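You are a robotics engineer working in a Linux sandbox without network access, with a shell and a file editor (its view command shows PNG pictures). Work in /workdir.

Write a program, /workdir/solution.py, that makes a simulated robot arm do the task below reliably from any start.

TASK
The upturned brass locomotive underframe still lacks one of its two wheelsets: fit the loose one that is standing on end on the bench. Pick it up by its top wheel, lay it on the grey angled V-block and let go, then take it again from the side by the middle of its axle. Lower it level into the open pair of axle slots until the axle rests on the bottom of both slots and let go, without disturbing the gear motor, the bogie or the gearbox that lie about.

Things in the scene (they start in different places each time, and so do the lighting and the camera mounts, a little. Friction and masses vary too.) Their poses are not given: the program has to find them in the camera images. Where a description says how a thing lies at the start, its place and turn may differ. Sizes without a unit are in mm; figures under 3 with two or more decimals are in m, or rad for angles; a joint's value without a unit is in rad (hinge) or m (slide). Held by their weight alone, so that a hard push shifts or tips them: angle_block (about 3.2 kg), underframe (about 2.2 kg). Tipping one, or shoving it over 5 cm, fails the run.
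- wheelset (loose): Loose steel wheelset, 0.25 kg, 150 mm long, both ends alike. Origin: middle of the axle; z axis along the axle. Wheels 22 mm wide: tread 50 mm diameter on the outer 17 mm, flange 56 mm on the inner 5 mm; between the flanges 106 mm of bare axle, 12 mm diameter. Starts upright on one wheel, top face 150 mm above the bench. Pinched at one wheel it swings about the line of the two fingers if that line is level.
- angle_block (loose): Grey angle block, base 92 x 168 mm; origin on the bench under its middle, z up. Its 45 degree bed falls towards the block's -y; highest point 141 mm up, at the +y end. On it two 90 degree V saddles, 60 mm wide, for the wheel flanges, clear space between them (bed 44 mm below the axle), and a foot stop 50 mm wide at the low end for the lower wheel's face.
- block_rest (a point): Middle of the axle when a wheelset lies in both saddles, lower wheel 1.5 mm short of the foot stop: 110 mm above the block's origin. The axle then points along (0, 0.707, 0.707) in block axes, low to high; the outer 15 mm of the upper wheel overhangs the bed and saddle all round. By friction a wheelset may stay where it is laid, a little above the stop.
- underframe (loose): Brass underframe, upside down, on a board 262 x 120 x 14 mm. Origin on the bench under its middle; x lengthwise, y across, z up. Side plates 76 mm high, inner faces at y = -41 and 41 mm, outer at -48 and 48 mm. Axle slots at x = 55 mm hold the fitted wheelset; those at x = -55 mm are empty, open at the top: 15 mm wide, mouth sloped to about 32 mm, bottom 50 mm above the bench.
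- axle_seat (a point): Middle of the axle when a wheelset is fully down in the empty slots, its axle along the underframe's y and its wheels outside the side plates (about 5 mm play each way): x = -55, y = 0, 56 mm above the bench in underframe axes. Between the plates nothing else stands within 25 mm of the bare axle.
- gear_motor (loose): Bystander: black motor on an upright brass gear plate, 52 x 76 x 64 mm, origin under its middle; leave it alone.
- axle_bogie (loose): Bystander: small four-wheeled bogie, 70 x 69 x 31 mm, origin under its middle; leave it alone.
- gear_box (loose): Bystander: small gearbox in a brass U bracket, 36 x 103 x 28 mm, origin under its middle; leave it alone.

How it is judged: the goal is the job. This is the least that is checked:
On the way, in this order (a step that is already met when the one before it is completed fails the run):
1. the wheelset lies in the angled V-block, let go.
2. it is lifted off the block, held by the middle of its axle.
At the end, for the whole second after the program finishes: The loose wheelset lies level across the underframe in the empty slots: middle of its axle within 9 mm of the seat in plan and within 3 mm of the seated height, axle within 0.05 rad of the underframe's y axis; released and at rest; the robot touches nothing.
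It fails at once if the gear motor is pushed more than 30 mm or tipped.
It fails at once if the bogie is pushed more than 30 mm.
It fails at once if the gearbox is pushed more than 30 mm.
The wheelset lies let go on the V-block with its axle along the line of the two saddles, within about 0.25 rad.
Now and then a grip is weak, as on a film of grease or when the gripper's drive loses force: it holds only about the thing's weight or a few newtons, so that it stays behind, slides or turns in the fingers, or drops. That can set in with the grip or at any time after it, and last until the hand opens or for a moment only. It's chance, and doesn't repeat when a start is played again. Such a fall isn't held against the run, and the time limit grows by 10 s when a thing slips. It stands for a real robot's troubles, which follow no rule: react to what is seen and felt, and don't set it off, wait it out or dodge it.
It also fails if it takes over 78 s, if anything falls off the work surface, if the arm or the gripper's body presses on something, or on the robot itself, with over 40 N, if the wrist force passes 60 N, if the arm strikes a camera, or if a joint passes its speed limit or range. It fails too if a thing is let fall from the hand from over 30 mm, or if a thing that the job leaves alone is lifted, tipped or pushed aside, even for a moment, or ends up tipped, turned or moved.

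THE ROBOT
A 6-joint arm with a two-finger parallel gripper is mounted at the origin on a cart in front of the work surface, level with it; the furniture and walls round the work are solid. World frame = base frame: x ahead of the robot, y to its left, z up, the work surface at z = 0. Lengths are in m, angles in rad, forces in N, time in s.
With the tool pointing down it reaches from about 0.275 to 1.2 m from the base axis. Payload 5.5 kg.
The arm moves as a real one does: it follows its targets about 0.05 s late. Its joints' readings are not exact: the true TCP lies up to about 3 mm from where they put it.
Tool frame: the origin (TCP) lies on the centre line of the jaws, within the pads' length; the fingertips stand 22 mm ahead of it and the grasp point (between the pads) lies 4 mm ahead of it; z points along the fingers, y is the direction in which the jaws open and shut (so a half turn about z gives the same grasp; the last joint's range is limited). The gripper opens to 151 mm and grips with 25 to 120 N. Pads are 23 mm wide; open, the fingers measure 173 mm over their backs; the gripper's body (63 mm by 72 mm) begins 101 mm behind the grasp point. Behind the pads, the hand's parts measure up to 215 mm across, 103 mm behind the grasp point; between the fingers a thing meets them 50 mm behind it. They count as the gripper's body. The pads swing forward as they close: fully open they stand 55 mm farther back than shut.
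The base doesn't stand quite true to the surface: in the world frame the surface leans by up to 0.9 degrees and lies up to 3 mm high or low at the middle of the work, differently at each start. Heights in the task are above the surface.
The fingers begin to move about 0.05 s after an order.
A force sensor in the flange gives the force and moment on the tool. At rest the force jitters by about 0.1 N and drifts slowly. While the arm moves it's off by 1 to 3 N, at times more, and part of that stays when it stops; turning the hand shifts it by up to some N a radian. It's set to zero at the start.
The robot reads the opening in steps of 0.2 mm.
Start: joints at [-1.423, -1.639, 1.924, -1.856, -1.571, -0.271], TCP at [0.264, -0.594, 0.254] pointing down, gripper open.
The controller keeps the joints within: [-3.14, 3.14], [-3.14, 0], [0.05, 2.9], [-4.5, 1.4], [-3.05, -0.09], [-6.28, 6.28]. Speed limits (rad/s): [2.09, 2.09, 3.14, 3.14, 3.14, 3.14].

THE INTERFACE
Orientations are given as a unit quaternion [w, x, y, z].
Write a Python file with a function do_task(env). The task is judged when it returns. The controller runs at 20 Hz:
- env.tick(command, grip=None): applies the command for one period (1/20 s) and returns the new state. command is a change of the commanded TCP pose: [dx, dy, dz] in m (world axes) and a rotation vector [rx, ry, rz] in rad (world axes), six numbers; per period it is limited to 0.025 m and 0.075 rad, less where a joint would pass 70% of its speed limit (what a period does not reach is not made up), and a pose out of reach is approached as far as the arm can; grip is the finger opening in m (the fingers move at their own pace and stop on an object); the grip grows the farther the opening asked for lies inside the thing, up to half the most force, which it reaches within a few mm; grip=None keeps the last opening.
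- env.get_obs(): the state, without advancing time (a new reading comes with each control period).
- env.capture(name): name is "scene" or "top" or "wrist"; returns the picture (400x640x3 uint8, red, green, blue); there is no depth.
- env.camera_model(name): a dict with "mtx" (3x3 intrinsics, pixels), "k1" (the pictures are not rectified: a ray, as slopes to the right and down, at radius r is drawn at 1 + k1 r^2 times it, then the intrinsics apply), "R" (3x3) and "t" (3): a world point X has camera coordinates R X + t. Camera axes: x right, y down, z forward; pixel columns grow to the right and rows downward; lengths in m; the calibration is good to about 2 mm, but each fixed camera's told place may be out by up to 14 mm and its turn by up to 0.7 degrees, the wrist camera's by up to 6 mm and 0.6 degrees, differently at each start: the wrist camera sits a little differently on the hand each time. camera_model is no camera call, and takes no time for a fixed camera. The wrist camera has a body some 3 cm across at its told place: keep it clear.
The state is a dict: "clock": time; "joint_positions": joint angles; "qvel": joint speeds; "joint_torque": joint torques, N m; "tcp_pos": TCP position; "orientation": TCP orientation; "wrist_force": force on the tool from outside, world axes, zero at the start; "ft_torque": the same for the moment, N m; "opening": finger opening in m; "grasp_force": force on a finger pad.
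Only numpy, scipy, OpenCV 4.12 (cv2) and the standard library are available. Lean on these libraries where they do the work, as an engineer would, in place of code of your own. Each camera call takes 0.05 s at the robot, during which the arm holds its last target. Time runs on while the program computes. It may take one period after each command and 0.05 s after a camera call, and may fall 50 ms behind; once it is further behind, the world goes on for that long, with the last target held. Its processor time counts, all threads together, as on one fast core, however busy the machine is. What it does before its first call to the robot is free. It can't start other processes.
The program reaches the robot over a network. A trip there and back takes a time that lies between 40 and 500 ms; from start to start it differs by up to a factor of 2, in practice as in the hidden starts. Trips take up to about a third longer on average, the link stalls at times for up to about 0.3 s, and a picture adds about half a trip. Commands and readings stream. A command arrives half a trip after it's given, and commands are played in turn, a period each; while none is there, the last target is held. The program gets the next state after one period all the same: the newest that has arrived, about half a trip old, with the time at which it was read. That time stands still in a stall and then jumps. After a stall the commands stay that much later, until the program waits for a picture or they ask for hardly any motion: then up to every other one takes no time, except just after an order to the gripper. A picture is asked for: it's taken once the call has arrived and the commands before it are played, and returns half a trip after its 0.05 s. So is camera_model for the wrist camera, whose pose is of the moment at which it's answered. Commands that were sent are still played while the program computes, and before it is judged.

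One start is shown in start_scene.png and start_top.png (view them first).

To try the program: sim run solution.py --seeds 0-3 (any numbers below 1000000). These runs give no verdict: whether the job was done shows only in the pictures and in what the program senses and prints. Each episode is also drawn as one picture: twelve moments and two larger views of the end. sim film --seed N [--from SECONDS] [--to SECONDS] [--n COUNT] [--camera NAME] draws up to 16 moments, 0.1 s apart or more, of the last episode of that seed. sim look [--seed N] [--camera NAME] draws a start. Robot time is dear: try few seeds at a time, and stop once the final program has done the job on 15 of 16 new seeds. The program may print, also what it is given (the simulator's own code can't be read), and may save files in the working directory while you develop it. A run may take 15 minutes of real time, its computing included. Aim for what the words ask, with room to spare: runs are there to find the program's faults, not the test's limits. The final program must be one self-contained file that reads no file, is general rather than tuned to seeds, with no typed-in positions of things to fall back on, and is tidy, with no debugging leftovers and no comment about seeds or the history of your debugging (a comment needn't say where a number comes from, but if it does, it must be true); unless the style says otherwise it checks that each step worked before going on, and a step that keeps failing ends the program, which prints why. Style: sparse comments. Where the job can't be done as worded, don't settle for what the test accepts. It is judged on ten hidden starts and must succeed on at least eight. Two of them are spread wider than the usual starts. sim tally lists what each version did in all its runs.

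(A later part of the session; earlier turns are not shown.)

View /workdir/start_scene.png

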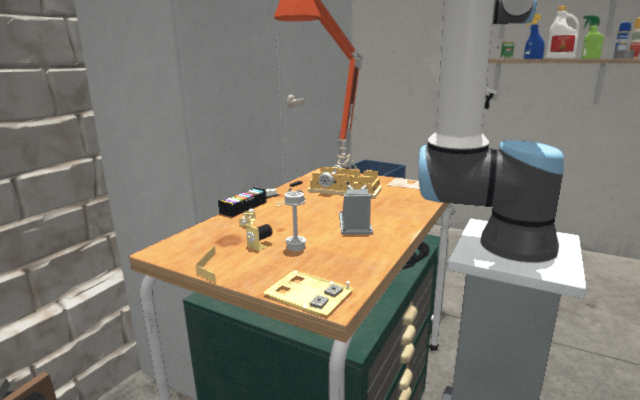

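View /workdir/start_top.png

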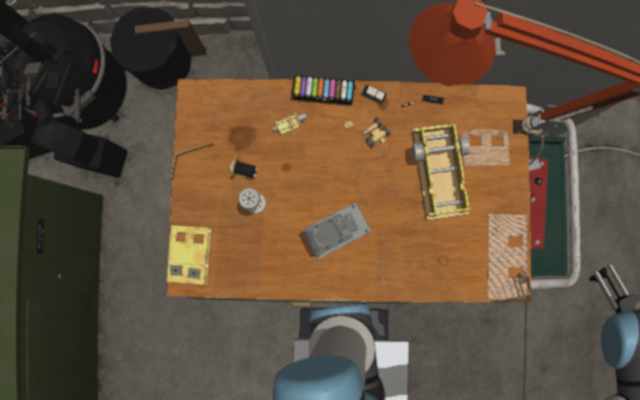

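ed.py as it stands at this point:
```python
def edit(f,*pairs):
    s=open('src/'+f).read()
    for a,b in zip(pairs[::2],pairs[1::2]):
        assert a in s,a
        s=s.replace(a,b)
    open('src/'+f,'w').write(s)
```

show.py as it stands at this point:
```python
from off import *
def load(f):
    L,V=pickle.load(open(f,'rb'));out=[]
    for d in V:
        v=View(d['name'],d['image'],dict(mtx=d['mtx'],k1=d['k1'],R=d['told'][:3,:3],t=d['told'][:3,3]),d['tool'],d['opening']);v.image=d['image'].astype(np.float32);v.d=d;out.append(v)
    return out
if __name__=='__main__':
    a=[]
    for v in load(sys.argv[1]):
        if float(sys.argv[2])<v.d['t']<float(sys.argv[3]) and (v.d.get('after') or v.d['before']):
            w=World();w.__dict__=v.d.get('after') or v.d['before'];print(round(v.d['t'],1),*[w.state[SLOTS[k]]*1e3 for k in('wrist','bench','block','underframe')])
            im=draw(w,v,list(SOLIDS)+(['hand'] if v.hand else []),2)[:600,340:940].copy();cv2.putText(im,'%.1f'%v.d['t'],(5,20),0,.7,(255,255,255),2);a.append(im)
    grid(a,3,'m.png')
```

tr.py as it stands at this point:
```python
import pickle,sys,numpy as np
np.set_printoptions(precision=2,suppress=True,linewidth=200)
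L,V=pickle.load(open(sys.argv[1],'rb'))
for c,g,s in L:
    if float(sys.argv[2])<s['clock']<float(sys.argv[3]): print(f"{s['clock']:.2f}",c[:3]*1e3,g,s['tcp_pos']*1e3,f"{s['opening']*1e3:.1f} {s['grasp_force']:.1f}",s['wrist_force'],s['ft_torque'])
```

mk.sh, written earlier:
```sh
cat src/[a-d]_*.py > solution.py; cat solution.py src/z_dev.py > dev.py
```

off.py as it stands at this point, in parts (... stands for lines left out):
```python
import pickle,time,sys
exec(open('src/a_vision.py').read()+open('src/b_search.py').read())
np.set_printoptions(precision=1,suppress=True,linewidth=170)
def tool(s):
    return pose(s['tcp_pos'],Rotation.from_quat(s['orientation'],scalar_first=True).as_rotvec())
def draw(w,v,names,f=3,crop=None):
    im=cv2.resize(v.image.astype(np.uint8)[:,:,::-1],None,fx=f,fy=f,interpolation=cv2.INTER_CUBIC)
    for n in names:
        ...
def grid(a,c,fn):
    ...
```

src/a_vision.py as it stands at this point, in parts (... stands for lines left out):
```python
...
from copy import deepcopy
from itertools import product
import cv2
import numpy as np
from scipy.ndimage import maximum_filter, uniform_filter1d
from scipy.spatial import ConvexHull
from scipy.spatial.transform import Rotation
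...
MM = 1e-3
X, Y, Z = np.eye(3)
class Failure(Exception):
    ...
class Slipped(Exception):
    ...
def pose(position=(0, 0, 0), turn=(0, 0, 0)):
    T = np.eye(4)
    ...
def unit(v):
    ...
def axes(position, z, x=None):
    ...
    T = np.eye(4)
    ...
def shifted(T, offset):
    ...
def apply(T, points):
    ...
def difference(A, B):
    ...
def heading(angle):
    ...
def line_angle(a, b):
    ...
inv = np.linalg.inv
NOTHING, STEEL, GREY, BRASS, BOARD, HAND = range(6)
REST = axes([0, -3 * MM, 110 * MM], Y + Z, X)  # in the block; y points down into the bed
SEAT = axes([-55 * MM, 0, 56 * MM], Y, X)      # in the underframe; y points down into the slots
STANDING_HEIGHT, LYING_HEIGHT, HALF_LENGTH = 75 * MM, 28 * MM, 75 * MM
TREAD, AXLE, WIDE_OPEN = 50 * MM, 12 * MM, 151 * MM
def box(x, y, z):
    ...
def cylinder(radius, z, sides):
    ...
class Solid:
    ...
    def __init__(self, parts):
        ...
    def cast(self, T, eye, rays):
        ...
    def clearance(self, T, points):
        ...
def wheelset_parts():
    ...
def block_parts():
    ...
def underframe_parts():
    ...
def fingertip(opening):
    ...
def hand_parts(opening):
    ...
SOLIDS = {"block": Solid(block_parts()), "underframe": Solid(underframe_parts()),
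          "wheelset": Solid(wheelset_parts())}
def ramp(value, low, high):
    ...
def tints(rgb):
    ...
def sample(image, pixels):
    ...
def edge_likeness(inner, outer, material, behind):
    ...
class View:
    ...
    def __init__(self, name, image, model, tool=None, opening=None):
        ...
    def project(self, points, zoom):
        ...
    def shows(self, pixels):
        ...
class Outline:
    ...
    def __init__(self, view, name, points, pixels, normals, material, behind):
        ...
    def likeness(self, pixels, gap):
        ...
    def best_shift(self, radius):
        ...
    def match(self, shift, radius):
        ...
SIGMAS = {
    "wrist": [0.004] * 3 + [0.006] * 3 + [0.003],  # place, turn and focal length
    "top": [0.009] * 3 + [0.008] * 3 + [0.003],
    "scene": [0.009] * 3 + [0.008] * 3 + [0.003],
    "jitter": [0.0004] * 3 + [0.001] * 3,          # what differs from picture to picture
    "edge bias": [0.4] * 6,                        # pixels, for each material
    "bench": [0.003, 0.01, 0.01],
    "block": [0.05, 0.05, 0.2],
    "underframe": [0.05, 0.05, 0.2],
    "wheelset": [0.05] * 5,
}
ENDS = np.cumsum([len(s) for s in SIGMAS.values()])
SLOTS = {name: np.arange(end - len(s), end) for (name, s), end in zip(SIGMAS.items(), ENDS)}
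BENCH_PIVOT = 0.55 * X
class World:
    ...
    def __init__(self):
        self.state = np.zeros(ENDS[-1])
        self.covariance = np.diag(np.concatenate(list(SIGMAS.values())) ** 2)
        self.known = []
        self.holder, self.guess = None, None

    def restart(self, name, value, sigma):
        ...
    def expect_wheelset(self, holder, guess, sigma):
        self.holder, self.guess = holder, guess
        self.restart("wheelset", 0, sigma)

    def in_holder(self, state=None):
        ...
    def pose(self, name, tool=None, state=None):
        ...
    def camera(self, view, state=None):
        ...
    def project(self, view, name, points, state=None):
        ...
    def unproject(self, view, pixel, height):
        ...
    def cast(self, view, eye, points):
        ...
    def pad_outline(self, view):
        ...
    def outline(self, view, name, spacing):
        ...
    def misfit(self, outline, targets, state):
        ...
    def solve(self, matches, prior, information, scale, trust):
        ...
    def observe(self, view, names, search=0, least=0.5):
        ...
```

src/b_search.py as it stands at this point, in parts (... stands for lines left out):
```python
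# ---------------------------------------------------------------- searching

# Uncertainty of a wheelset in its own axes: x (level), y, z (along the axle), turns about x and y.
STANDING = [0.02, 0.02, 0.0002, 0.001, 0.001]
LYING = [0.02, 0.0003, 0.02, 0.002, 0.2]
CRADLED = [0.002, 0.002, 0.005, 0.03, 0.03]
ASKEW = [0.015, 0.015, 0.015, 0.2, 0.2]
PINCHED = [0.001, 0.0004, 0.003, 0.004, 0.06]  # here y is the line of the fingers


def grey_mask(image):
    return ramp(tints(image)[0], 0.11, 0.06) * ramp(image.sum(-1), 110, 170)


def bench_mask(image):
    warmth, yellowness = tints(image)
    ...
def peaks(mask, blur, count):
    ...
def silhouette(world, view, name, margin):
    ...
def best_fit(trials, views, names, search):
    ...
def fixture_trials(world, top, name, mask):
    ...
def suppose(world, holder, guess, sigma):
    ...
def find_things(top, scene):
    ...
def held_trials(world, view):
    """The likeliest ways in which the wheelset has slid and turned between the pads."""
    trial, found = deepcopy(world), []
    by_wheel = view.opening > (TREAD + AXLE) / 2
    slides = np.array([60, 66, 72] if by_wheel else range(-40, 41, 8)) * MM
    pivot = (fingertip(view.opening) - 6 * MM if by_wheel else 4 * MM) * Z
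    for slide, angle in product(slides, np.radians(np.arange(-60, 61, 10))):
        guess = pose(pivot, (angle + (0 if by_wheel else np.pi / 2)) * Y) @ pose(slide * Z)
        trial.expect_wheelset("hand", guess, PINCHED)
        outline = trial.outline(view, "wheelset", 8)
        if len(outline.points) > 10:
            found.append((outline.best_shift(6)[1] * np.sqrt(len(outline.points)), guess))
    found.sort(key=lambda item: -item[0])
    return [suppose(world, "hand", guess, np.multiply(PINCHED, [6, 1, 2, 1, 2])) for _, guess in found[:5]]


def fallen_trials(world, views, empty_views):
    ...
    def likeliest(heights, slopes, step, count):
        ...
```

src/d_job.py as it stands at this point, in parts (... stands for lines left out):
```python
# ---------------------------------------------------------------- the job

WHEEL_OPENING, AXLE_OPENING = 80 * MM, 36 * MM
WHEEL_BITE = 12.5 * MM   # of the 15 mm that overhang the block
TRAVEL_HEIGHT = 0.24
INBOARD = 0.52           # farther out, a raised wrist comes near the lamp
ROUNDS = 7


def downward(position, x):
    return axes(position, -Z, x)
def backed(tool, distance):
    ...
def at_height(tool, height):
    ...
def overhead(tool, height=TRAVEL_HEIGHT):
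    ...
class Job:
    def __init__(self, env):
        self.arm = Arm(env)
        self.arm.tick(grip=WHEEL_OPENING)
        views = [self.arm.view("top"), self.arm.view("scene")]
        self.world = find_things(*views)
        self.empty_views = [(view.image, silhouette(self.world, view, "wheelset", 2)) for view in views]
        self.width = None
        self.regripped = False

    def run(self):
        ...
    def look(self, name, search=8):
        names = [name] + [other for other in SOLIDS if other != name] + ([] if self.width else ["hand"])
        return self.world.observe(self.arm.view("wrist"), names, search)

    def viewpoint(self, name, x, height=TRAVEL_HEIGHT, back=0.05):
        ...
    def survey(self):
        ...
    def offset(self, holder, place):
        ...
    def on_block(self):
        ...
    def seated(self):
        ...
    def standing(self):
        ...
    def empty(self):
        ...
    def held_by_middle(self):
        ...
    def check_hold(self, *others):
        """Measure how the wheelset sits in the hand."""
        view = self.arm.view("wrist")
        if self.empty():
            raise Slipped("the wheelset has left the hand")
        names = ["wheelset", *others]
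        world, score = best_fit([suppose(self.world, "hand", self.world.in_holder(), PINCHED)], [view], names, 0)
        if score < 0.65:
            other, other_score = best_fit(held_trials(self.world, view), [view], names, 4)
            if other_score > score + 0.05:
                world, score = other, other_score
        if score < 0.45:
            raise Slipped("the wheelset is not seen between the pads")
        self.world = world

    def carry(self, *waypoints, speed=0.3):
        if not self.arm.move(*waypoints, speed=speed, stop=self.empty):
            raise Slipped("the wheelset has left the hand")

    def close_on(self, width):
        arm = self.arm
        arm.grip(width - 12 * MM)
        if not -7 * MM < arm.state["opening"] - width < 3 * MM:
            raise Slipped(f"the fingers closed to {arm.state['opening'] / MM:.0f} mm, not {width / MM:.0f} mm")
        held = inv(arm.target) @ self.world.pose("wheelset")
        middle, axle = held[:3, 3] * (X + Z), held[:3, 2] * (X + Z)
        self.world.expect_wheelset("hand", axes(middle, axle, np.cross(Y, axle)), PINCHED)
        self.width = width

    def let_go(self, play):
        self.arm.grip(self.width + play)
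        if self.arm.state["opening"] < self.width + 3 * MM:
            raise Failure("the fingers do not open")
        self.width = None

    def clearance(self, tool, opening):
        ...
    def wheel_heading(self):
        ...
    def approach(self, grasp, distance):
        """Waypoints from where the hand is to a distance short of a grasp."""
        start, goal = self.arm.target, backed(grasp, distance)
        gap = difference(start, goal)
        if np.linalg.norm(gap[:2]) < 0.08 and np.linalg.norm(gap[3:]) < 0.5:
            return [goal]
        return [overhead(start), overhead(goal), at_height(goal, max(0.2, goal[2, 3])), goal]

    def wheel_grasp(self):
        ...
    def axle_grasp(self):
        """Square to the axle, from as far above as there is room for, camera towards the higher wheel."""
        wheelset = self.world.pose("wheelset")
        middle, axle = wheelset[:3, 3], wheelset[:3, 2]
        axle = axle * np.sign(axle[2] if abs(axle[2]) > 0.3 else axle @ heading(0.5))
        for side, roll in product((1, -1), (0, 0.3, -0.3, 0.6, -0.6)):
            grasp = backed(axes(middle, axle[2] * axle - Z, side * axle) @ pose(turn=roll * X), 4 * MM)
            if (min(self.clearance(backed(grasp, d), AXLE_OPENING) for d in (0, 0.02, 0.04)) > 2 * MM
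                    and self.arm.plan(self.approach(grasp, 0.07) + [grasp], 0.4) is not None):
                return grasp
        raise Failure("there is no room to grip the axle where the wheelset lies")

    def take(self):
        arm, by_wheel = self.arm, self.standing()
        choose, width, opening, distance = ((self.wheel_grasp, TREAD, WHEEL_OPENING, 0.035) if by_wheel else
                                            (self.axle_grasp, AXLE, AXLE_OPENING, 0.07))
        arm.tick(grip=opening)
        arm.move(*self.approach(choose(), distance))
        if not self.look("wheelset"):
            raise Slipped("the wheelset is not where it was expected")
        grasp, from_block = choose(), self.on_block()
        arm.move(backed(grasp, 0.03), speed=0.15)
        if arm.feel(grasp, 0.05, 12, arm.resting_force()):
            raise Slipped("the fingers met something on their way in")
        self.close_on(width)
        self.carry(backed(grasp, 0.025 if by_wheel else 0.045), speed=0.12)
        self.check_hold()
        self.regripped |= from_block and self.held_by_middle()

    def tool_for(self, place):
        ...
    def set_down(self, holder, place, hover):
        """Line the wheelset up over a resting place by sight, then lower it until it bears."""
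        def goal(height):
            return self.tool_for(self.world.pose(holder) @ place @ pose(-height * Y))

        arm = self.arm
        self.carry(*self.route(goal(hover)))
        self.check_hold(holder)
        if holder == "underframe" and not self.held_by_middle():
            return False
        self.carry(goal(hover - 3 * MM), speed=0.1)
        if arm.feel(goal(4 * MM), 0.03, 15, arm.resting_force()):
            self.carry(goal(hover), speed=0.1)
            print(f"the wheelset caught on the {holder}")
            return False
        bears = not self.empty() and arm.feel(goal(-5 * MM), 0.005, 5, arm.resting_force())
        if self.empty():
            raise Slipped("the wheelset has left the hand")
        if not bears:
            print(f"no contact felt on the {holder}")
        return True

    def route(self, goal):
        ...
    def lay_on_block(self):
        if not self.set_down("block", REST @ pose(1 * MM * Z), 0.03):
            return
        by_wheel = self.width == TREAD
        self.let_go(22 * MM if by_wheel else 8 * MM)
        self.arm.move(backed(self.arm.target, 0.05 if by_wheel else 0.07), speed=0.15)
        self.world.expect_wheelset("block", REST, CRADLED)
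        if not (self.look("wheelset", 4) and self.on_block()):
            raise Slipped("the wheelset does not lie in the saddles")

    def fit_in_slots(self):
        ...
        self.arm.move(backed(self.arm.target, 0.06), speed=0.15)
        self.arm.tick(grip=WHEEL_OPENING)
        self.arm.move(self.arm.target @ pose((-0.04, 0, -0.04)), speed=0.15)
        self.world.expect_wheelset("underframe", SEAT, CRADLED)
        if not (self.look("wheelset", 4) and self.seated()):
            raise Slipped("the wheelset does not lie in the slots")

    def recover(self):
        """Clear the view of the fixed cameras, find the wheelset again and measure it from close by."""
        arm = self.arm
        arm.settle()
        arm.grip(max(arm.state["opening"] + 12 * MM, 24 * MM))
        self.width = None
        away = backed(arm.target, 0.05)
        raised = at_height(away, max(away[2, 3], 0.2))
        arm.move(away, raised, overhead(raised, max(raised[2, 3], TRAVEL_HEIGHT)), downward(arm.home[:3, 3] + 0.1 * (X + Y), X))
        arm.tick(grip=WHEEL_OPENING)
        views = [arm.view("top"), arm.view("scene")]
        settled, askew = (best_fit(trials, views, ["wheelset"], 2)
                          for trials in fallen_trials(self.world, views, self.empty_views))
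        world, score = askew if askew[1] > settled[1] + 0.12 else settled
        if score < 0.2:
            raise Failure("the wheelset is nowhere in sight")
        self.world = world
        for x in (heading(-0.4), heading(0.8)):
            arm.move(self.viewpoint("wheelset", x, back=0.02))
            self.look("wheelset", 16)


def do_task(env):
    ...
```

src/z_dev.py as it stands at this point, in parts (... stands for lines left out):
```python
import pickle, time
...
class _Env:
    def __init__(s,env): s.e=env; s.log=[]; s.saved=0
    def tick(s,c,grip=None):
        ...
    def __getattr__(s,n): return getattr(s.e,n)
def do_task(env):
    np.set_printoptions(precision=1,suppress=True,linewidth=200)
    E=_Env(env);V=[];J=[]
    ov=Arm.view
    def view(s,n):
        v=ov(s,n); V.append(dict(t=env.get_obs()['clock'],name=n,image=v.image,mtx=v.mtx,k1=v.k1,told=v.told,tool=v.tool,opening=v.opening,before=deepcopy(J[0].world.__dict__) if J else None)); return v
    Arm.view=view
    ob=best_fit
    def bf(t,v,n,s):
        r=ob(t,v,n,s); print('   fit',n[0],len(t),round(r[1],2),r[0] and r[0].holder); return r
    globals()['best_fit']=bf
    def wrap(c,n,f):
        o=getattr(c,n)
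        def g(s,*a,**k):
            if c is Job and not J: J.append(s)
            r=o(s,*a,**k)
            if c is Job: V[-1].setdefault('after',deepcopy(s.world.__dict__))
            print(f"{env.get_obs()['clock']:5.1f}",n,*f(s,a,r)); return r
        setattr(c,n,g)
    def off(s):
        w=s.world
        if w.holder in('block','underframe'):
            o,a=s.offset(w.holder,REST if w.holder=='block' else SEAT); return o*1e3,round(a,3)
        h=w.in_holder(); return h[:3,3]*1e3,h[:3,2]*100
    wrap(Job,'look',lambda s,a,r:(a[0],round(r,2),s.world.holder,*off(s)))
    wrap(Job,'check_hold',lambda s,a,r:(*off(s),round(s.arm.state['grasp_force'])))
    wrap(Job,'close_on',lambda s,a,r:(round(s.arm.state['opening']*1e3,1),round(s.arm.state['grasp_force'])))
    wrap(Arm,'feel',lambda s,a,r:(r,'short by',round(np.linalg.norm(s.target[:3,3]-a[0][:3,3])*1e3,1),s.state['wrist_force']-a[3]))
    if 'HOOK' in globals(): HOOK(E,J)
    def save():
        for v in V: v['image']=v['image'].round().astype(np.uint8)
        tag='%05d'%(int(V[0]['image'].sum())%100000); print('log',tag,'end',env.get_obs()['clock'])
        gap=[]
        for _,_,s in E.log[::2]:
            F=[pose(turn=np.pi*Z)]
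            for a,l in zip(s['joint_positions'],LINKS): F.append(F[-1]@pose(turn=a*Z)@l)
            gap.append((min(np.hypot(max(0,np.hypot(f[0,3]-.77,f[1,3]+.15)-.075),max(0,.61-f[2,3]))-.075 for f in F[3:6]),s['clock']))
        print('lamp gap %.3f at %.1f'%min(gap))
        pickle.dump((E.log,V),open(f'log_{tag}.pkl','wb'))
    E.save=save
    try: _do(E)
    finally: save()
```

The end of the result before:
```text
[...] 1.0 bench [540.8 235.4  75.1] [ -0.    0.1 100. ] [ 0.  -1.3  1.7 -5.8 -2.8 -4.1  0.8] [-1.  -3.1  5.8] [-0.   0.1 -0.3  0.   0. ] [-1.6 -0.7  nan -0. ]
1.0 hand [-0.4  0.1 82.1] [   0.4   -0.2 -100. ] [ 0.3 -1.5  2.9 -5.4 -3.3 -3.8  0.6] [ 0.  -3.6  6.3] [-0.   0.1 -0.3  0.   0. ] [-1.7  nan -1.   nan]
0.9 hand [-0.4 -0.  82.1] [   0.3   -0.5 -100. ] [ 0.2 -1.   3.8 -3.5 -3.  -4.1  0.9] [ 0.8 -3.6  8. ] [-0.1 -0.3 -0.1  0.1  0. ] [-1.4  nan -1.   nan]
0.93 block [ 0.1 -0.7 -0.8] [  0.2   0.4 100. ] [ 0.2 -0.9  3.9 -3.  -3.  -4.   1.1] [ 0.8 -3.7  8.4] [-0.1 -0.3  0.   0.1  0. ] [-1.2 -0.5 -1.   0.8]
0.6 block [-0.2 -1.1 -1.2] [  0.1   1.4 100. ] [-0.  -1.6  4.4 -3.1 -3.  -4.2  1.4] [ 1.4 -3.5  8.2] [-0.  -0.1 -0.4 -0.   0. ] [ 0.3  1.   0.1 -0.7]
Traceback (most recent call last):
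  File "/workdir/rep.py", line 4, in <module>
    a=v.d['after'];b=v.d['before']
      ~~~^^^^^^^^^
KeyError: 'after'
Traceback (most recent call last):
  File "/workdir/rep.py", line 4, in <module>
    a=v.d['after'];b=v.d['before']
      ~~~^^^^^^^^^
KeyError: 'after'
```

```bash
cd /workdir; python3 - <<'E'
from ed import edit
edit('a_vision.py','self.holder, self.guess = None, None','self.holder = self.guess = self.sigma = None','self.holder, self.guess = holder, guess','self.holder, self.guess, self.sigma = holder, guess, sigma')
edit('b_search.py','np.multiply(PINCHED, [6, 1, 2, 1, 2])','SLID','''line of the fingers
''','''line of the fingers
SLID = [0.006, 0.0004, 0.006, 0.004, 0.12]
''')
s=open('src/d_job.py').read()
a=s.index('    def recover(self)');b=s.index('def do_task')
s=s[:a]+'''    # ---- after a slip

    def recover(self):
        arm = self.arm
        arm.settle()
        arm.grip(WHEEL_OPENING if arm.state["opening"] > AXLE_OPENING + MM else max(arm.state["opening"], 24 * MM))
        self.width = None
        arm.move(backed(arm.target, 0.04), speed=0.15)
        if not self.find_nearby():
            self.find_anywhere()

    def find_nearby(self):
        """Look whether the wheelset has stayed behind, or has dropped into a resting place under the hand."""
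        trials = [suppose(self.world, *place) for place in
                  (self.last_place, ("block", REST, CRADLED), ("underframe", SEAT, CRADLED))]
        near = [trial for trial in trials
                if np.linalg.norm(difference(self.arm.target, trial.pose("wheelset"))[:3]) < 0.18]
        world, score = best_fit(near, [self.arm.view("wrist")], ["wheelset", "block", "underframe"], 4)
        if score < 0.6:
            return False
        self.world = world
        return self.on_block() or self.seated() or (world.holder == "bench" and score > 0.75)

    def find_anywhere(self):
        """Clear the view of the fixed cameras, find the wheelset and measure it from close by."""
        arm = self.arm
        raised = at_height(arm.target, max(arm.target[2, 3], SKIM_HEIGHT))
        parked = downward(arm.home[:3, 3] + 0.1 * (X + Y), heading(0.5))
        arm.move(raised, overhead(raised, max(raised[2, 3], TRAVEL_HEIGHT)), parked)
        arm.tick(grip=WHEEL_OPENING)
        for _ in range(3):
            views = [arm.view("top"), arm.view("scene")]
            settled, askew = (best_fit(trials, views, ["wheelset"], 2)
                              for trials in fallen_trials(self.world, views, self.empty_views))
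            world, score = askew if askew[1] > settled[1] + 0.12 else settled
            if score > 0.35:
                break
        else:
            raise Failure("the wheelset is nowhere in sight")
        self.world = world
        far = world.pose("wheelset")[0, 3] > INBOARD + 0.1
        arm.move(self.viewpoint("wheelset", Y if far else heading(0.5), back=0.02))
        self.look("wheelset", 16)


'''+s[b:]
open('src/d_job.py','w').write(s)
edit('d_job.py','TRAVEL_HEIGHT = 0.24','TRAVEL_HEIGHT, SKIM_HEIGHT = 0.24, 0.175','max(0.2, goal[2, 3])','max(SKIM_HEIGHT, goal[2, 3])',
'''        self.width = None
        self.regripped''','''        self.width = None  # of what the hand holds
        self.last_place = None
        self.regripped''',
'''        return self.world.observe(self.arm.view("wrist"), names, search)''','''        if self.world.sigma == LYING:  # it may have rolled on
            self.world.expect_wheelset("bench", self.world.in_holder(), LYING)
            search = 40
        return self.world.observe(self.arm.view("wrist"), names, search, least=0.4)''',
'''        if score < 0.45:
            raise Slipped("the wheelset is not seen between the pads")
        self.world = world
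''','''        if score < 0.45:
            print("the wheelset is felt but not seen clearly; keeping its last known pose")
            return
        held = world.in_holder()
        nearest = held[2, 3] - (HALF_LENGTH * abs(held[2, 2]) if self.width == TREAD else
                                held[0, 3] * held[2, 2] / held[0, 2])
        if nearest > fingertip(self.width) + 4 * MM:
            raise Slipped("the wheelset has stayed behind")
        self.world = world
''',
'''        held = inv(arm.target) @''','''        if arm.state["grasp_force"] < 20:
            raise Slipped(f"the grip is weak, {arm.state['grasp_force']:.0f} N")
        held = inv(arm.target) @''',
'''        arm.move(*self.approach(choose(), distance))
        if not self.look("wheelset"):
            raise Slipped("the wheelset is not where it was expected")
        grasp, from_block = choose(), self.on_block()
''','''        for _ in range(4):
            self.last_place = self.world.holder, self.world.in_holder(), self.world.sigma
            arm.move(*self.approach(choose(), distance))
            if not self.look("wheelset") and not self.on_block():
                raise Slipped("the wheelset is not where it was expected")
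            if np.linalg.norm(difference(self.last_place[1], self.world.in_holder())[:3]) < 6 * MM:
                break
        grasp, from_block = choose(), self.on_block()
''','arm.feel(grasp, 0.05, 12,','arm.feel(grasp, 0.04, 8,','goal(4 * MM), 0.03, 15','goal(3 * MM), 0.018, 8','pose(turn=roll * X), 4 * MM)','pose(turn=roll * X), 3 * MM)',
'pose(1 * MM * Z), 0.03)','pose(1 * MM * Z), 0.026)')
edit('z_dev.py',"    wrap(Job,'close_on'","    wrap(Job,'find_nearby',lambda s,a,r:(r,))\n    wrap(Job,'close_on'")
E
rm -f log_*; sh mk.sh; sim run dev.py --seeds 2,3,6,7 | grep -v "  fit .* [124] "
```

```text
seed 2: ran (39.06 s, 2.05 s of it while the program computed)
  peaks (forces smoothed over 0.04 s; joint_speed as a share of its limit): {'wrist_N': 13.65, 'joint_speed': 0.54}
  printed:
      4.2 look underframe 0.79 bench [531.7 303.6  75. ] [ -0.  -0. 100.]
      5.6 look block 0.95 bench [533.2 302.1  75. ] [ -0.  -0. 100.]
      8.0 look block 0.99 bench [533.5 302.2  75. ] [ -0.   0. 100.]
      9.4 look wheelset 0.94 bench [533.2 302.5  75. ] [ -0.  -0. 100.]
     10.5 look wheelset 0.94 bench [532.9 302.5  75. ] [ -0.  -0. 100.]
     12.0 feel False short by 0.0 [ 0.1  0.2 -0.8]
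     12.6 close_on 46.8 63
     13.4 check_hold [-0.4 -0.  82.4] [   0.6    0.2 -100. ] 68
     15.9 check_hold [-0.3 -0.1 84.3] [   0.8    0.1 -100. ] 69
     18.7 feel False short by 0.0 [-0.5  0.   0.4]
     20.2 feel True short by 5.3 [ 2.3 -0.2  1.1]
     21.6 look wheelset 0.86 block [ 0.5 -0.2  0.3] 0.005
     24.7 look wheelset 0.68 block [ 0.6 -0.3  0.4] 0.005
     26.6 feel False short by 0.0 [-0.2 -0.4 -0.7]
     27.3 close_on 7.8 61
     28.3 check_hold [-0.7  0.   3.1] [100.    0.    1.6] 61
     30.3 check_hold [-1.1  0.2  3.2] [100.    0.1   2.2] 61
     34.4 feel False short by 0.0 [-0.3  0.1  1.1]
     35.3 feel True short by 6.9 [ 0.6 -0.4  2.8]
     37.6 look wheelset 0.67 underframe [ 0.2  0.6 -0.9] 0.013
    The wheelset is seated.
    log 79684 end 37.5917
    lamp gap 0.076 at 29.1
seed 3: ran (42.61 s, 2.02 s of it while the program computed)
  peaks (forces smoothed over 0.04 s; joint_speed as a share of its limit): {'wrist_N': 13.98, 'joint_speed': 0.55}
  printed:
      4.5 look underframe 0.82 bench [624.9 302.   75. ] [  0.   0. 100.]
      6.3 look block 0.97 bench [627.  299.5  75. ] [  0.   0. 100.]
      9.0 look block 0.97 bench [627.5 300.6  75. ] [  0.   0. 100.]
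     10.6 look wheelset 0.95 bench [626.7 301.1  75. ] [  0.   0. 100.]
     12.1 look wheelset 0.96 bench [626.6 301.3  75. ] [ -0.   0. 100.]
     13.8 feel False short by 0.0 [-0.5 -0.5  0. ]
     14.4 close_on 46.6 63
     15.4 check_hold [-0.2 -0.  81.4] [  -0.2    0.1 -100. ] 63
     17.9 check_hold [-0.4  0.2 82.6] [  -0.    -0.1 -100. ] 63
     20.7 feel False short by 0.0 [-0.2  0.7  0.3]
     21.9 feel True short by 5.1 [-1.1 -6.8  7.5]
     23.4 look wheelset 0.97 block [-0.3 -0.1 -1.3] 0.002
     26.8 look wheelset 0.62 block [-0.  -0.1 -0.4] 0.001
     28.8 feel False short by 0.0 [ 0.1  0.8 -0.2]
     29.4 close_on 7.8 61
     30.6 check_hold [ 0.1 -0.   3.1] [100.    0.2   2.1] 61
     33.0 check_hold [-0.4  0.1  3.6] [100.    0.2   0.8] 61
     37.6 feel False short by 0.0 [0.3 0.  0.5]
     38.6 feel True short by 6.5 [ 0.4 -0.5  2.2]
     41.2 look wheelset 0.87 underframe [ 0.5  1.1 -0.5] 0.013
    The wheelset is seated.
    log 85445 end 41.1833
    lamp gap 0.076 at 31.9
seed 6: ran (41.09 s, 1.95 s of it while the program computed)
  peaks (forces smoothed over 0.04 s; joint_speed as a share of its limit): {'wrist_N': 11.86, 'joint_speed': 0.55}
  printed:
      4.2 look underframe 0.81 bench [421.2 250.3  75. ] [  0.   0. 100.]
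      6.0 look block 0.99 bench [422.7 250.3  75. ] [  0.  -0. 100.]
      8.4 look block 1.0 bench [422.1 250.7  75. ] [ -0.   0. 100.]
      9.8 look wheelset 0.99 bench [422.3 250.8  75. ] [ -0.   0. 100.]
     11.1 look wheelset 1.0 bench [422.2 250.8  75. ] [  0.   0. 100.]
     12.8 feel False short by 0.0 [-0.3 -0.3 -1.3]
     13.4 close_on 46.8 63
     14.4 check_hold [-0.5  0.  80.4] [   0.5    0.1 -100. ] 63
     17.0 check_hold [-0.4  0.1 81.7] [   0.2   -0.1 -100. ] 63
     19.9 feel False short by 0.0 [0.4 0.2 0.5]
     21.4 feel True short by 5.2 [-0.5 -1.1  0.5]
     23.0 look wheelset 0.96 block [-0.6 -0.4 -1.7] 0.004
     26.3 look wheelset 0.68 block [ 0.  -0.2  0.1] 0.004
     28.2 feel False short by 0.0 [ 0.2  0.6 -0. ]
     28.8 close_on 7.8 61
     30.0 check_hold [0.4 0.  3.1] [100.   -0.1   2. ] 61
     32.4 check_hold [0.1 0.2 3.6] [100.  -0.   1.] 61
     36.3 feel False short by 0.0 [-0.6 -0.4  0.2]
     37.2 feel True short by 7.3 [ 0.2 -0.5  1.7]
     39.7 look wheelset 0.79 underframe [ 0.7  0.4 -0.4] 0.016
    The wheelset is seated.
    log 17775 end 39.6583
    lamp gap 0.078 at 31.2
seed 7: ran (67.61 s, 2.27 s of it while the program computed)
  peaks (forces smoothed over 0.04 s; joint_speed as a share of its limit): {'wrist_N': 36.3, 'joint_speed': 0.55}
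  printed:
      3.8 look underframe 0.82 bench [586.3 355.2  75. ] [ -0.  -0. 100.]
      5.2 look block 0.98 bench [586.6 351.8  75. ] [ -0.  -0. 100.]
      7.0 look block 0.99 bench [588.1 350.3  75. ] [ -0.   0. 100.]
      8.8 look wheelset 0.96 bench [588.5 352.   75. ] [ -0.   0. 100.]
      9.9 look wheelset 0.94 bench [588.3 352.3  75. ] [  0.  -0. 100.]
     11.7 feel False short by 0.0 [ 0.7 -0.5  0.1]
     12.3 close_on 46.8 63
     13.2 check_hold [-0.5  0.  80.4] [   0.2    0.3 -100. ] 63
     16.3 check_hold [-0.7  0.1 81.3] [   0.2    0.  -100. ] 63
     18.2 feel False short by 0.0 [-0.3  0.5 -0.1]
     20.0 feel True short by 5.5 [-3.  -0.5  1.1]
     22.1 look wheelset 0.97 block [-0.1 -0.6 -1.2] 0.003
     25.5 look wheelset 0.72 block [ 0.3 -0.5 -0.5] 0.003
     27.3 feel False short by 0.0 [ 1.1 -0.  -1. ]
     28.0 close_on 7.8 61
     29.0 check_hold [ 0.1 -0.   3.3] [100.  -0.   1.] 61
     31.1 check_hold [-0.2 -0.2  3.3] [100.   -0.   -0.1] 61
     34.9 feel True short by 3.6 [-0.4 -0.5  3.3]
    the wheelset caught on the underframe
     36.6 check_hold [ 0.5 -0.4  4.1] [100.   -0.1   1.6] 67
     40.5 feel True short by 2.8 [ 0.6 -0.4  3.5]
    the wheelset caught on the underframe
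     42.2 check_hold [ 0.2 -0.4  4.8] [100.   -0.    1.4] 67
     46.4 feel True short by 1.7 [ 0.5 -0.6  3.6]
    the wheelset caught on the underframe
     48.1 check_hold [ 0.2 -0.4  5.5] [100.    0.1   1. ] 67
     52.0 feel True short by 1.1 [-0.2 -0.9  3.2]
    the wheelset caught on the underframe
     53.7 check_hold [ 0.1 -0.4  6.2] [100.    0.2   0.7] 67
     57.6 feel True short by 0.4 [-1.1  1.   9. ]
    the wheelset caught on the underframe
     59.3 check_hold [-0.  -0.4  6.8] [100.    0.2   0.5] 67
     63.2 feel False short by 0.0 [-0.6  0.6  2.7]
     63.9 feel True short by 7.8 [ 0.4  0.  -0.5]
     66.2 look wheelset 0.9 underframe [ 0.6  1.6 -0.8] 0.007
    The wheelset is seated.
    log 27153 end 66.1833
    lamp gap 0.095 at 15.4
seed 2 drawn, picture: /workdir/pics/film_26_2.png
seed 3 drawn, picture: /workdir/pics/film_26_3.png
seed 6 drawn, picture: /workdir/pics/film_26_6.png
seed 7 drawn, picture: /workdir/pics/film_26_7.png
4 run
```

```bash
cd /workdir; python3 show.py log_27153.pkl 28 70; python3 tr.py log_27153.pkl 34.2 35.3;python3 tr.py log_27153.pkl 62.9 64.3; echo; python3 tr.py log_17775.pkl 36.5 37.6
```

View /workdir/m.png

```text
29.0 [ -2.2  -0.2  -2.1 -10.8  -0.2  -6.3   1.4] [-1.9  7.3 -8.6] [ 584.4  -33.4 5790.4] [ 505. -269.  216.]
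31.0 [ -2.2  -0.2  -2.1 -10.8  -0.2  -6.2   1.3] [-1.9  7.5 -8.4] [ 584.4  -33.3 5790.7] [ 505.1 -269.   216.1]
36.6 [ -2.2  -0.2  -1.9 -10.7  -0.3  -6.1   1.4] [-1.9  7.4 -8. ] [ 584.4  -33.3 5790.8] [ 505.2 -269.   216.3]
42.1 [ -2.1  -0.2  -1.7 -10.6  -0.5  -6.1   1.6] [-1.8  7.4 -7.6] [ 584.4  -33.3 5791. ] [ 505.2 -269.   216.5]
48.0 [ -2.1  -0.2  -1.6 -10.5  -0.6  -6.1   1.8] [-1.8  7.3 -7.4] [ 584.4  -33.3 5791. ] [ 505.2 -269.   216.5]
53.6 [ -2.   -0.2  -1.5 -10.5  -0.7  -6.    1.9] [-1.7  7.2 -7.2] [ 584.4  -33.3 5791.1] [ 505.2 -269.   216.6]
59.2 [ -2.   -0.3  -1.4 -10.4  -0.8  -6.    2. ] [-1.7  7.2 -7.1] [ 584.4  -33.3 5791.1] [ 505.2 -269.   216.6]
66.1 [ -2.1  -0.2  -1.4 -10.3  -0.5  -5.7   1.9] [-1.7  7.6 -7.2] [ 584.4  -33.2 5791.5] [ 505.2 -268.9  216.5]
34.21 [ 0.01  0.01 -0.9 ] None [ 450.79 -280.89   68.08] 6.4 66.4 [-6.38 -2.58 -2.11] [-0.08  0.17  0.07]
34.26 [ 0.01  0.01 -0.9 ] None [ 450.8  -280.89   67.19] 6.4 66.4 [-6.43 -2.85 -1.97] [-0.08  0.16  0.09]
34.32 [ 0.01  0.01 -0.9 ] None [ 450.8  -280.88   66.14] 6.4 66.4 [-5.96 -2.87 -2.58] [-0.09  0.15  0.08]
34.36 [ 0.01  0.01 -0.9 ] None [ 450.81 -280.87   65.39] 6.4 66.4 [-6.04 -2.84 -2.32] [-0.08  0.15  0.08]
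34.41 [ 0.01  0.01 -0.9 ] None [ 450.82 -280.86   64.49] 6.4 66.4 [-6.   -2.42 -2.61] [-0.07  0.15  0.08]
34.46 [ 0.01  0.01 -0.9 ] None [ 450.83 -280.85   63.59] 6.4 66.4 [-5.66 -2.66 -2.74] [-0.08  0.14  0.06]
34.51 [ 0.01  0.01 -0.9 ] None [ 450.83 -280.84   62.68] 6.4 66.4 [-5.57 -2.36 -2.19] [-0.09  0.15  0.07]
34.57 [ 0.01  0.01 -0.9 ] None [ 450.84 -280.84   61.64] 6.4 66.4 [-5.84 -2.41 -2.33] [-0.08  0.15  0.07]
34.61 [ 0.01  0.01 -0.9 ] None [ 450.9  -280.9    60.98] 6.4 68.8 [-8.41 -0.17 12.81] [0.86 1.   0.1 ]
34.66 [-0.02 -0.02  2.89] None [ 451.37 -281.48   60.74] 6.4 70.3 [-9.51  0.72 22.89] [1.35 1.39 0.11]
34.72 [0. 0. 0.] None [ 451.91 -282.12   60.47] 6.4 72.3 [-11.03   3.19  36.52] [2.12 2.06 0.11]
34.76 [0. 0. 0.] None [ 452.25 -282.55   60.46] 6.4 72.3 [-9.85  0.95 34.56] [1.59 1.51 0.12]
34.82 [0. 0. 0.] None [ 451.65 -281.87   61.42] 6.4 66.6 [-7.07 -1.99 -1.44] [0.07 0.24 0.08]
34.86 [0. 0. 0.] None [ 451.22 -281.3    61.41] 6.4 66.6 [-6.9  -2.44 -2.76] [-0.    0.23  0.08]
34.91 [0. 0. 0.] None [ 451.07 -281.12   61.24] 6.4 66.9 [-6.39 -3.25  0.89] [-0.21  0.07  0.09]
34.96 [-0.01 -0.01  1.  ] None [ 451.08 -281.13   61.22] 6.4 67.0 [-6.73 -2.92  1.39] [-0.08  0.17  0.09]
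35.01 [-0.02 -0.01  2.  ] None [ 451.09 -281.13   61.21] 6.4 67.1 [-6.78 -2.7   1.65] [-0.03  0.22  0.08]
35.06 [-0.03 -0.02  3.  ] None [ 451.08 -281.13   61.26] 6.4 67.1 [-5.87 -3.67 -0.02] [-0.3  -0.03  0.08]
35.11 [-0.03 -0.03  4.  ] None [ 450.88 -280.91   61.77] 6.4 66.6 [-6.51 -3.14 -3.68] [-0.09  0.18  0.09]
35.16 [-0.04 -0.04  5.  ] None [ 450.7  -280.75   63.29] 6.4 66.6 [-6.19 -3.25 -4.02] [-0.09  0.17  0.08]
35.22 [-0.04 -0.04  5.  ] None [ 450.63 -280.71   66.51] 6.4 66.6 [-6.1  -2.79 -4.66] [-0.08  0.17  0.07]
35.26 [-0.04 -0.04  5.  ] None [ 450.61 -280.72   69.7 ] 6.4 66.6 [-5.74 -2.58 -4.47] [-0.09  0.15  0.08]
62.97 [0. 0. 0.] None [ 451.23 -281.     64.38] 6.4 66.5 [-6.16 -3.07 -1.82] [-0.12  0.15  0.08]
63.02 [0. 0. 0.] None [ 451.24 -281.     63.47] 6.4 66.5 [-5.57 -2.65 -1.91] [-0.09  0.15  0.07]
63.06 [0. 0. 0.] None [ 451.24 -280.99   62.72] 6.4 66.5 [-5.89 -2.55 -2.25] [-0.1   0.15  0.08]
63.11 [0. 0. 0.] None [ 451.24 -280.97   61.85] 6.4 66.5 [-5.7  -1.88 -2.25] [-0.08  0.14  0.07]
63.17 [0. 0. 0.] None [ 451.24 -280.97   61.23] 6.4 67.1 [-6.77 -1.24  1.85] [0.19 0.38 0.07]
63.21 [0. 0. 0.] None [ 451.31 -281.06   61.28] 6.4 67.0 [-6.21 -2.25  0.21] [-0.04  0.23  0.07]
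63.26 [0. 0. 0.] None [ 451.33 -281.09   61.31] 6.4 66.9 [-6.16 -2.21 -0.21] [-0.06  0.21  0.08]
63.31 [0. 0. 0.] None [ 451.33 -281.09   61.33] 6.4 66.9 [-6.19 -2.16 -0.2 ] [-0.07  0.21  0.08]
63.36 [0. 0. 0.] None [ 451.34 -281.09   61.33] 6.4 66.9 [-5.96 -2.32 -0.54] [-0.08  0.22  0.08]
63.41 [0. 0. 0.] None [ 451.33 -281.09   61.33] 6.4 66.9 [-6.06 -2.36 -0.21] [-0.09  0.21  0.08]
63.46 [ 0.    0.   -0.25] None [ 451.33 -281.09   61.34] 6.4 66.9 [-6.26 -2.41 -0.42] [-0.08  0.21  0.07]
63.51 [ 0.    0.   -0.25] None [ 451.34 -281.09   61.34] 6.4 66.9 [-6.12 -2.53 -0.19] [-0.09  0.21  0.07]
63.57 [ 0.    0.   -0.25] None [ 451.34 -281.1    61.3 ] 6.4 66.9 [-6.1  -2.08 -0.  ] [-0.05  0.22  0.08]
63.61 [ 0.    0.   -0.25] None [ 451.38 -281.14   61.18] 6.4 67.3 [-6.89 -1.48  3.79] [0.19 0.43 0.07]
63.66 [ 0.    0.   -0.25] None [ 451.5  -281.29   61.09] 6.4 67.8 [-7.11 -0.94  6.86] [0.36 0.57 0.07]
63.72 [-0.01 -0.01  1.03] None [ 451.64 -281.45   61.  ] 6.4 68.3 [-7.22 -0.34 10.3 ] [0.57 0.74 0.09]
63.76 [0. 0. 0.] None [ 451.74 -281.57   60.94] 6.4 68.7 [-7.33  0.13 12.93] [0.72 0.86 0.08]
63.81 [0. 0. 0.] None [ 451.82 -281.68   60.98] 6.4 68.5 [-6.33 -1.4   9.63] [0.28 0.47 0.08]
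63.86 [0. 0. 0.] None [ 451.64 -281.48   61.34] 6.4 66.8 [-5.68 -2.34 -0.87] [-0.18  0.09  0.07]
63.91 [0. 0. 0.] None [ 451.49 -281.29   61.32] 6.4 66.8 [-5.68 -2.23 -0.86] [-0.23  0.07  0.07]
63.96 [0. 0. 0.] 0.026000000000000002 [ 451.44 -281.22   61.26] 6.4 66.8 [-5.63 -2.47 -0.07] [-0.27  0.03  0.08]
64.01 [0. 0. 0.] 0.026000000000000002 [ 451.45 -281.23   61.25] 6.4 66.8 [-5.64 -2.58  0.09] [-0.23  0.07  0.08]
64.06 [0. 0. 0.] 0.026000000000000002 [ 451.45 -281.23   61.26] 6.4 66.9 [-5.85 -2.39  0.22] [-0.21  0.08  0.08]
64.11 [0. 0. 0.] 0.026000000000000002 [ 451.37 -281.13   61.16] 11.5 7.1 [-5.75 -2.28 -2.2 ] [-0.05  0.18  0.07]
64.16 [0. 0. 0.] 0.026000000000000002 [ 451.36 -281.11   61.13] 19.3 0.0 [-5.5  -2.39 -0.34] [-0.1   0.14  0.07]
64.22 [0. 0. 0.] 0.026000000000000002 [ 451.39 -281.16   61.18] 25.7 0.0 [-5.62 -2.42 -0.08] [-0.09  0.14  0.08]
64.26 [-0.01 -0.02  1.5 ] None [ 451.4  -281.16   61.19] 26.1 0.0 [-5.42 -2.48 -0.31] [-0.09  0.13  0.08]

36.55 [-0.    0.   -0.25] None [ 555.72 -193.98   62.18] 7.6 60.7 [-7.4  -7.64 -2.35] [-0.29  0.24 -0.36]
36.61 [-0.    0.   -0.25] None [ 555.71 -193.97   62.17] 7.6 60.7 [-7.45 -7.8  -2.19] [-0.29  0.24 -0.37]
36.64 [-0.    0.   -0.25] None [ 555.72 -193.98   62.18] 7.6 60.7 [-7.17 -7.85 -2.03] [-0.3   0.22 -0.37]
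36.71 [-0.    0.   -0.25] None [ 555.72 -193.98   62.15] 7.6 60.7 [-7.29 -7.49 -1.79] [-0.28  0.24 -0.37]
36.76 [-0.    0.   -0.25] None [ 555.76 -194.     62.  ] 7.6 60.8 [-7.38 -7.45 -1.15] [-0.24  0.25 -0.37]
36.81 [-0.    0.   -0.25] None [ 555.79 -194.02   61.78] 7.6 61.0 [-7.63 -7.49  0.07] [-0.24  0.32 -0.39]
36.86 [-0.    0.   -0.25] None [ 555.84 -194.07   61.6 ] 7.6 61.4 [-7.99 -6.99  2.87] [-0.11  0.55 -0.39]
36.90 [ 0.01 -0.    1.09] None [ 555.96 -194.17   61.53] 7.6 61.8 [-8.41 -6.97  5.16] [-0.06  0.64 -0.38]
36.94 [0. 0. 0.] None [ 556.08 -194.26   61.47] 7.6 62.1 [-9.18 -6.38  7.88] [ 0.03  0.76 -0.39]
37.00 [0. 0. 0.] None [ 556.25 -194.38   61.39] 7.6 62.6 [-8.71 -6.21 11.01] [ 0.17  0.93 -0.38]
37.06 [0. 0. 0.] None [ 556.38 -194.47   61.42] 7.6 62.4 [-7.9  -7.06  8.09] [-0.09  0.51 -0.36]
37.11 [0. 0. 0.] None [ 556.16 -194.32   61.81] 7.6 61.0 [-7.29 -7.92 -0.23] [-0.39  0.17 -0.36]
37.16 [0. 0. 0.] None [ 556.03 -194.22   61.87] 7.6 61.0 [-7.14 -8.07 -0.66] [-0.4   0.12 -0.35]
37.21 [0. 0. 0.] 0.026000000000000002 [ 555.94 -194.15   61.79] 7.6 61.0 [-7.06 -7.76 -0.54] [-0.44  0.1  -0.36]
37.26 [0. 0. 0.] 0.026000000000000002 [ 555.94 -194.15   61.76] 7.6 61.0 [-6.9  -8.07 -0.39] [-0.43  0.09 -0.36]
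37.31 [0. 0. 0.] 0.026000000000000002 [ 555.93 -194.14   61.75] 7.6 61.0 [-7.14 -7.89 -0.39] [-0.42  0.08 -0.36]
37.36 [0. 0. 0.] 0.026000000000000002 [ 555.94 -194.14   61.75] 7.6 61.0 [-6.86 -7.92 -0.31] [-0.43  0.11 -0.36]
37.41 [0. 0. 0.] 0.026000000000000002 [ 555.85 -194.08   61.66] 12.7 0.0 [-7.84 -7.75 -0.8 ] [-0.23  0.27 -0.38]
37.46 [0. 0. 0.] 0.026000000000000002 [ 555.85 -194.07   61.67] 20.7 0.0 [-7.56 -8.23 -0.41] [-0.27  0.21 -0.39]
37.49 [0. 0. 0.] 0.026000000000000002 [ 555.87 -194.08   61.68] 25.1 0.0 [-7.32 -8.2  -0.31] [-0.27  0.2  -0.39]
37.55 [ 0.01 -0.02  1.5 ] None [ 555.88 -194.09   61.7 ] 26.1 0.0 [-7.68 -8.14 -0.13] [-0.26  0.2  -0.39]
```

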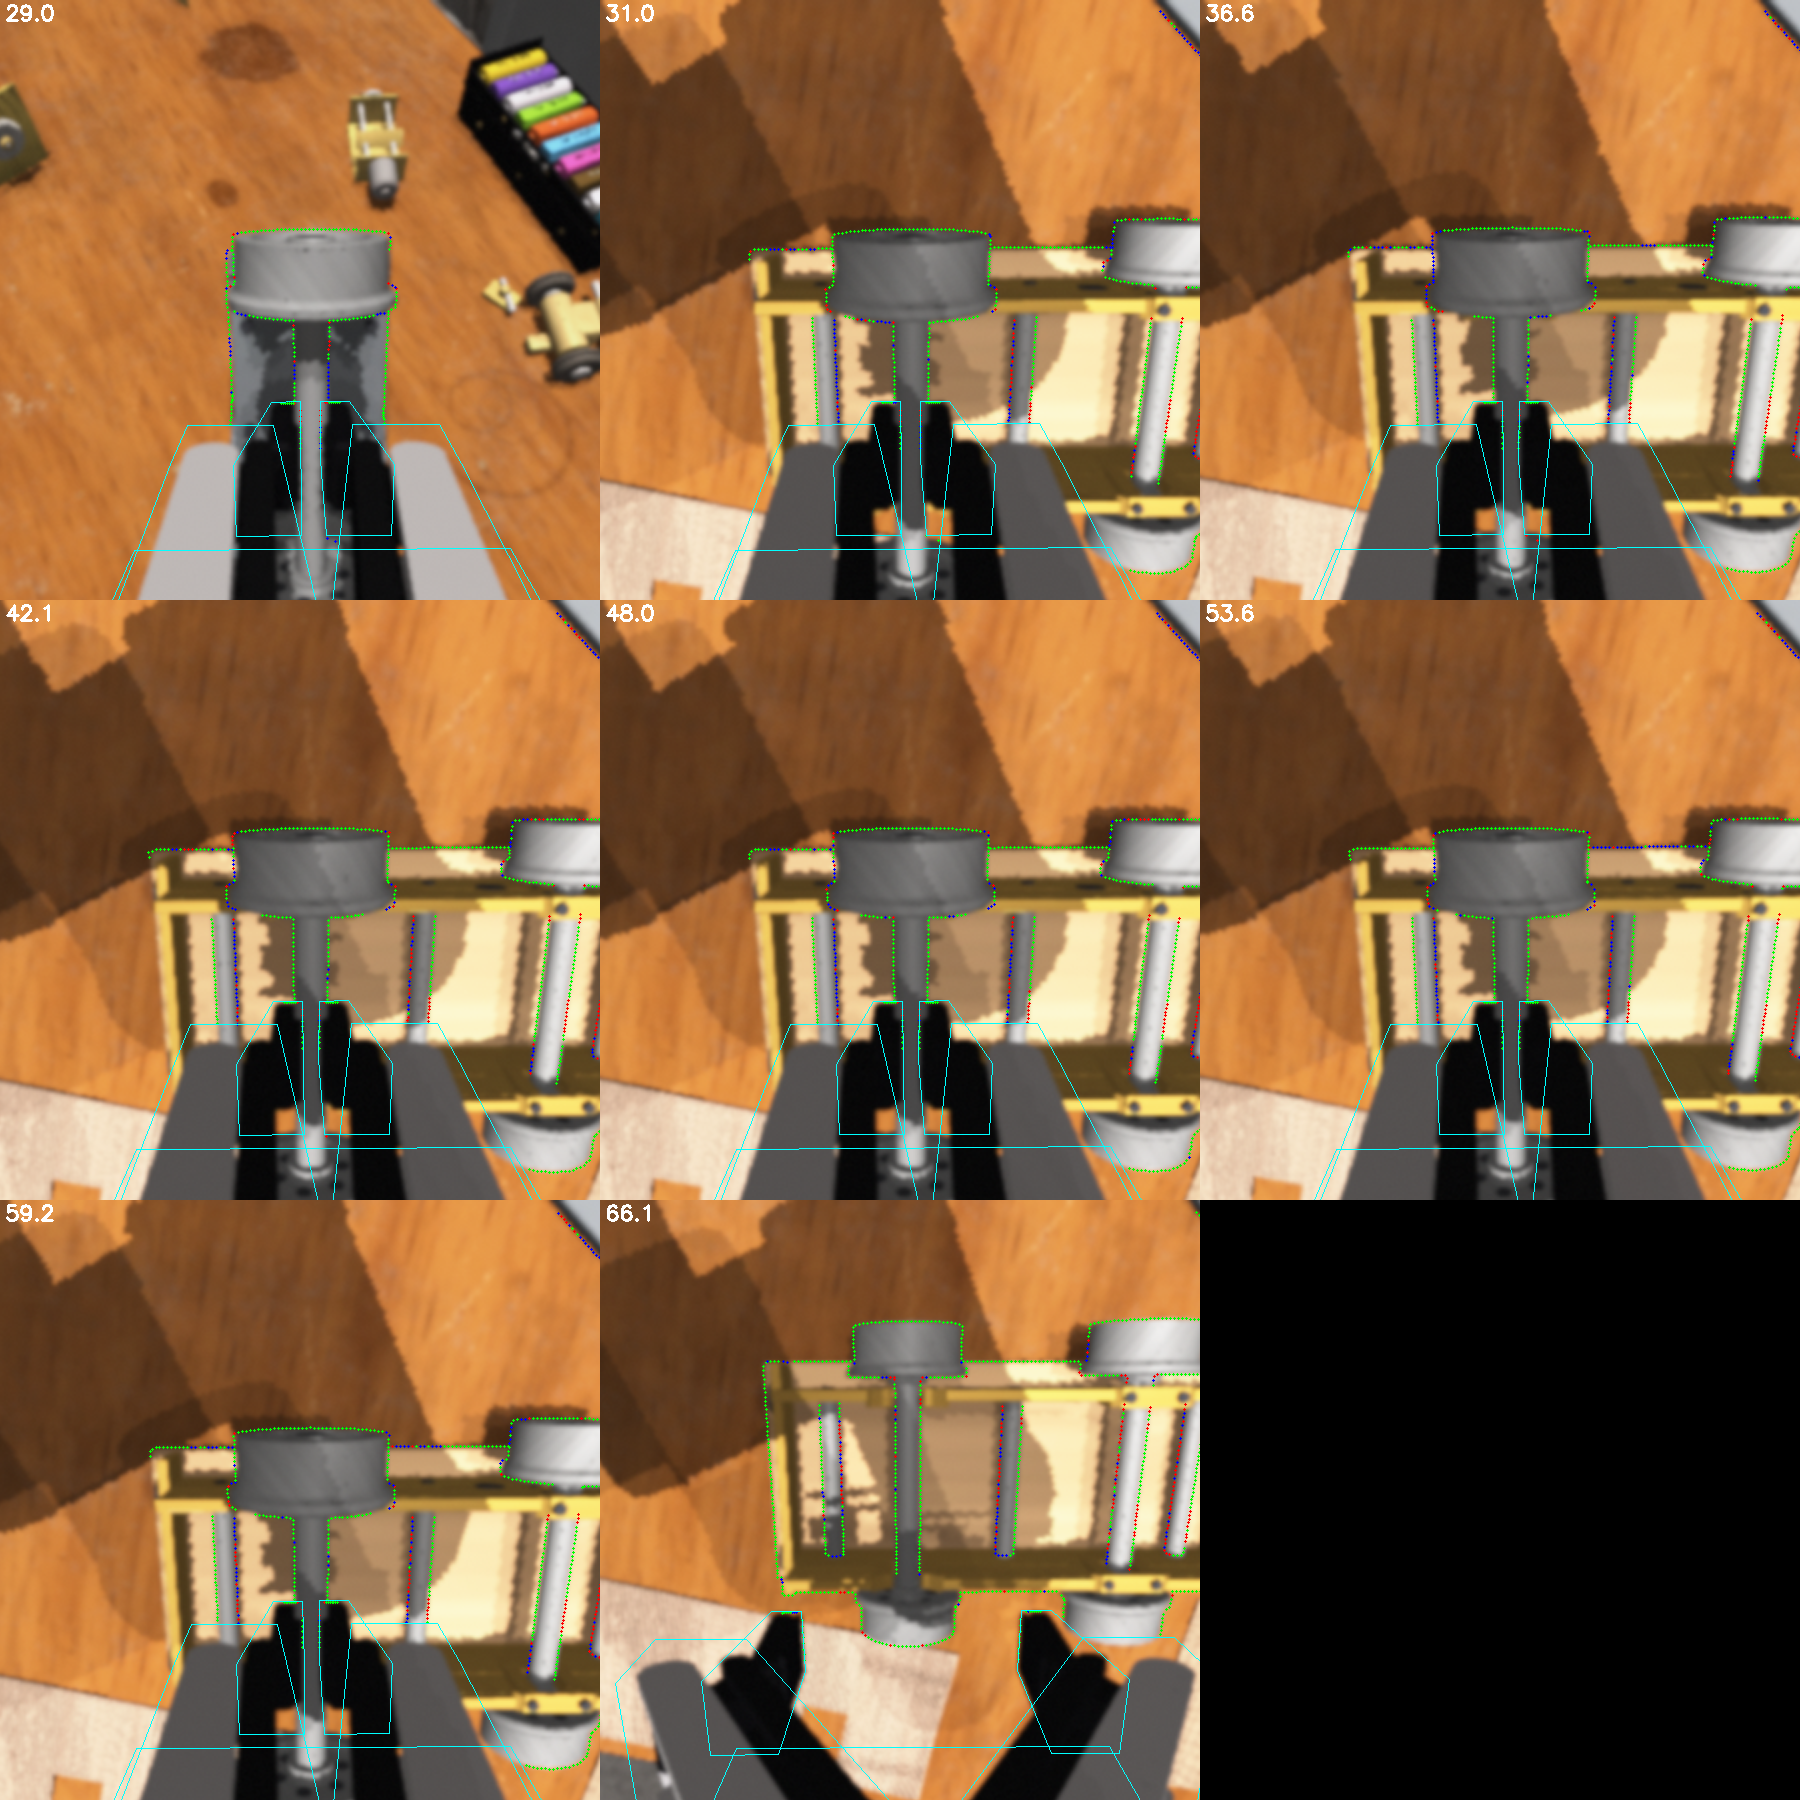

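```bash
cd /workdir; cat > gf.py <<'E'
import pickle,sys
for f in sys.argv[1:]:
    L,V=pickle.load(open(f,'rb'));last=(0,0);o=[]
    for c,g,s in L:
        n=(s['opening']*1e3,s['grasp_force'])
        if (n[1]>0 or last[1]>0) and (abs(n[0]-last[0])>.3 or abs(n[1]-last[1])>2): o.append('%.2f:%.1f/%.0f'%(s['clock'],*n));last=n
    print(f,*o)
E
python3 gf.py log_*
```

```text
log_17775.pkl 13.21:46.8/62 21.62:47.4/49 21.67:54.5/0 28.58:8.2/55 28.63:7.8/61 37.41:12.7/0
log_27153.pkl 12.10:47.8/43 12.15:46.8/63 20.21:51.9/0 27.63:8.2/55 27.68:7.8/61 31.42:7.8/59 31.47:10.3/22 31.52:6.4/64 31.56:6.4/66 34.61:6.4/69 34.72:6.4/72 34.82:6.4/67 40.23:6.4/70 40.39:6.4/67 46.06:6.4/70 46.25:6.4/67 51.73:6.4/69 51.93:6.4/67 64.11:11.5/7 64.16:19.3/0
log_79684.pkl 12.39:46.8/62 13.49:46.0/68 20.38:51.1/0 26.98:9.2/40 27.02:7.8/61 35.49:8.4/52 35.54:15.3/0
log_85445.pkl 14.24:47.8/41 14.30:46.6/63 22.11:49.4/12 22.16:56.9/0 29.17:12.3/4 29.23:7.8/61 38.50:7.6/63 38.64:7.6/61 38.90:10.3/22 38.94:16.7/0
```

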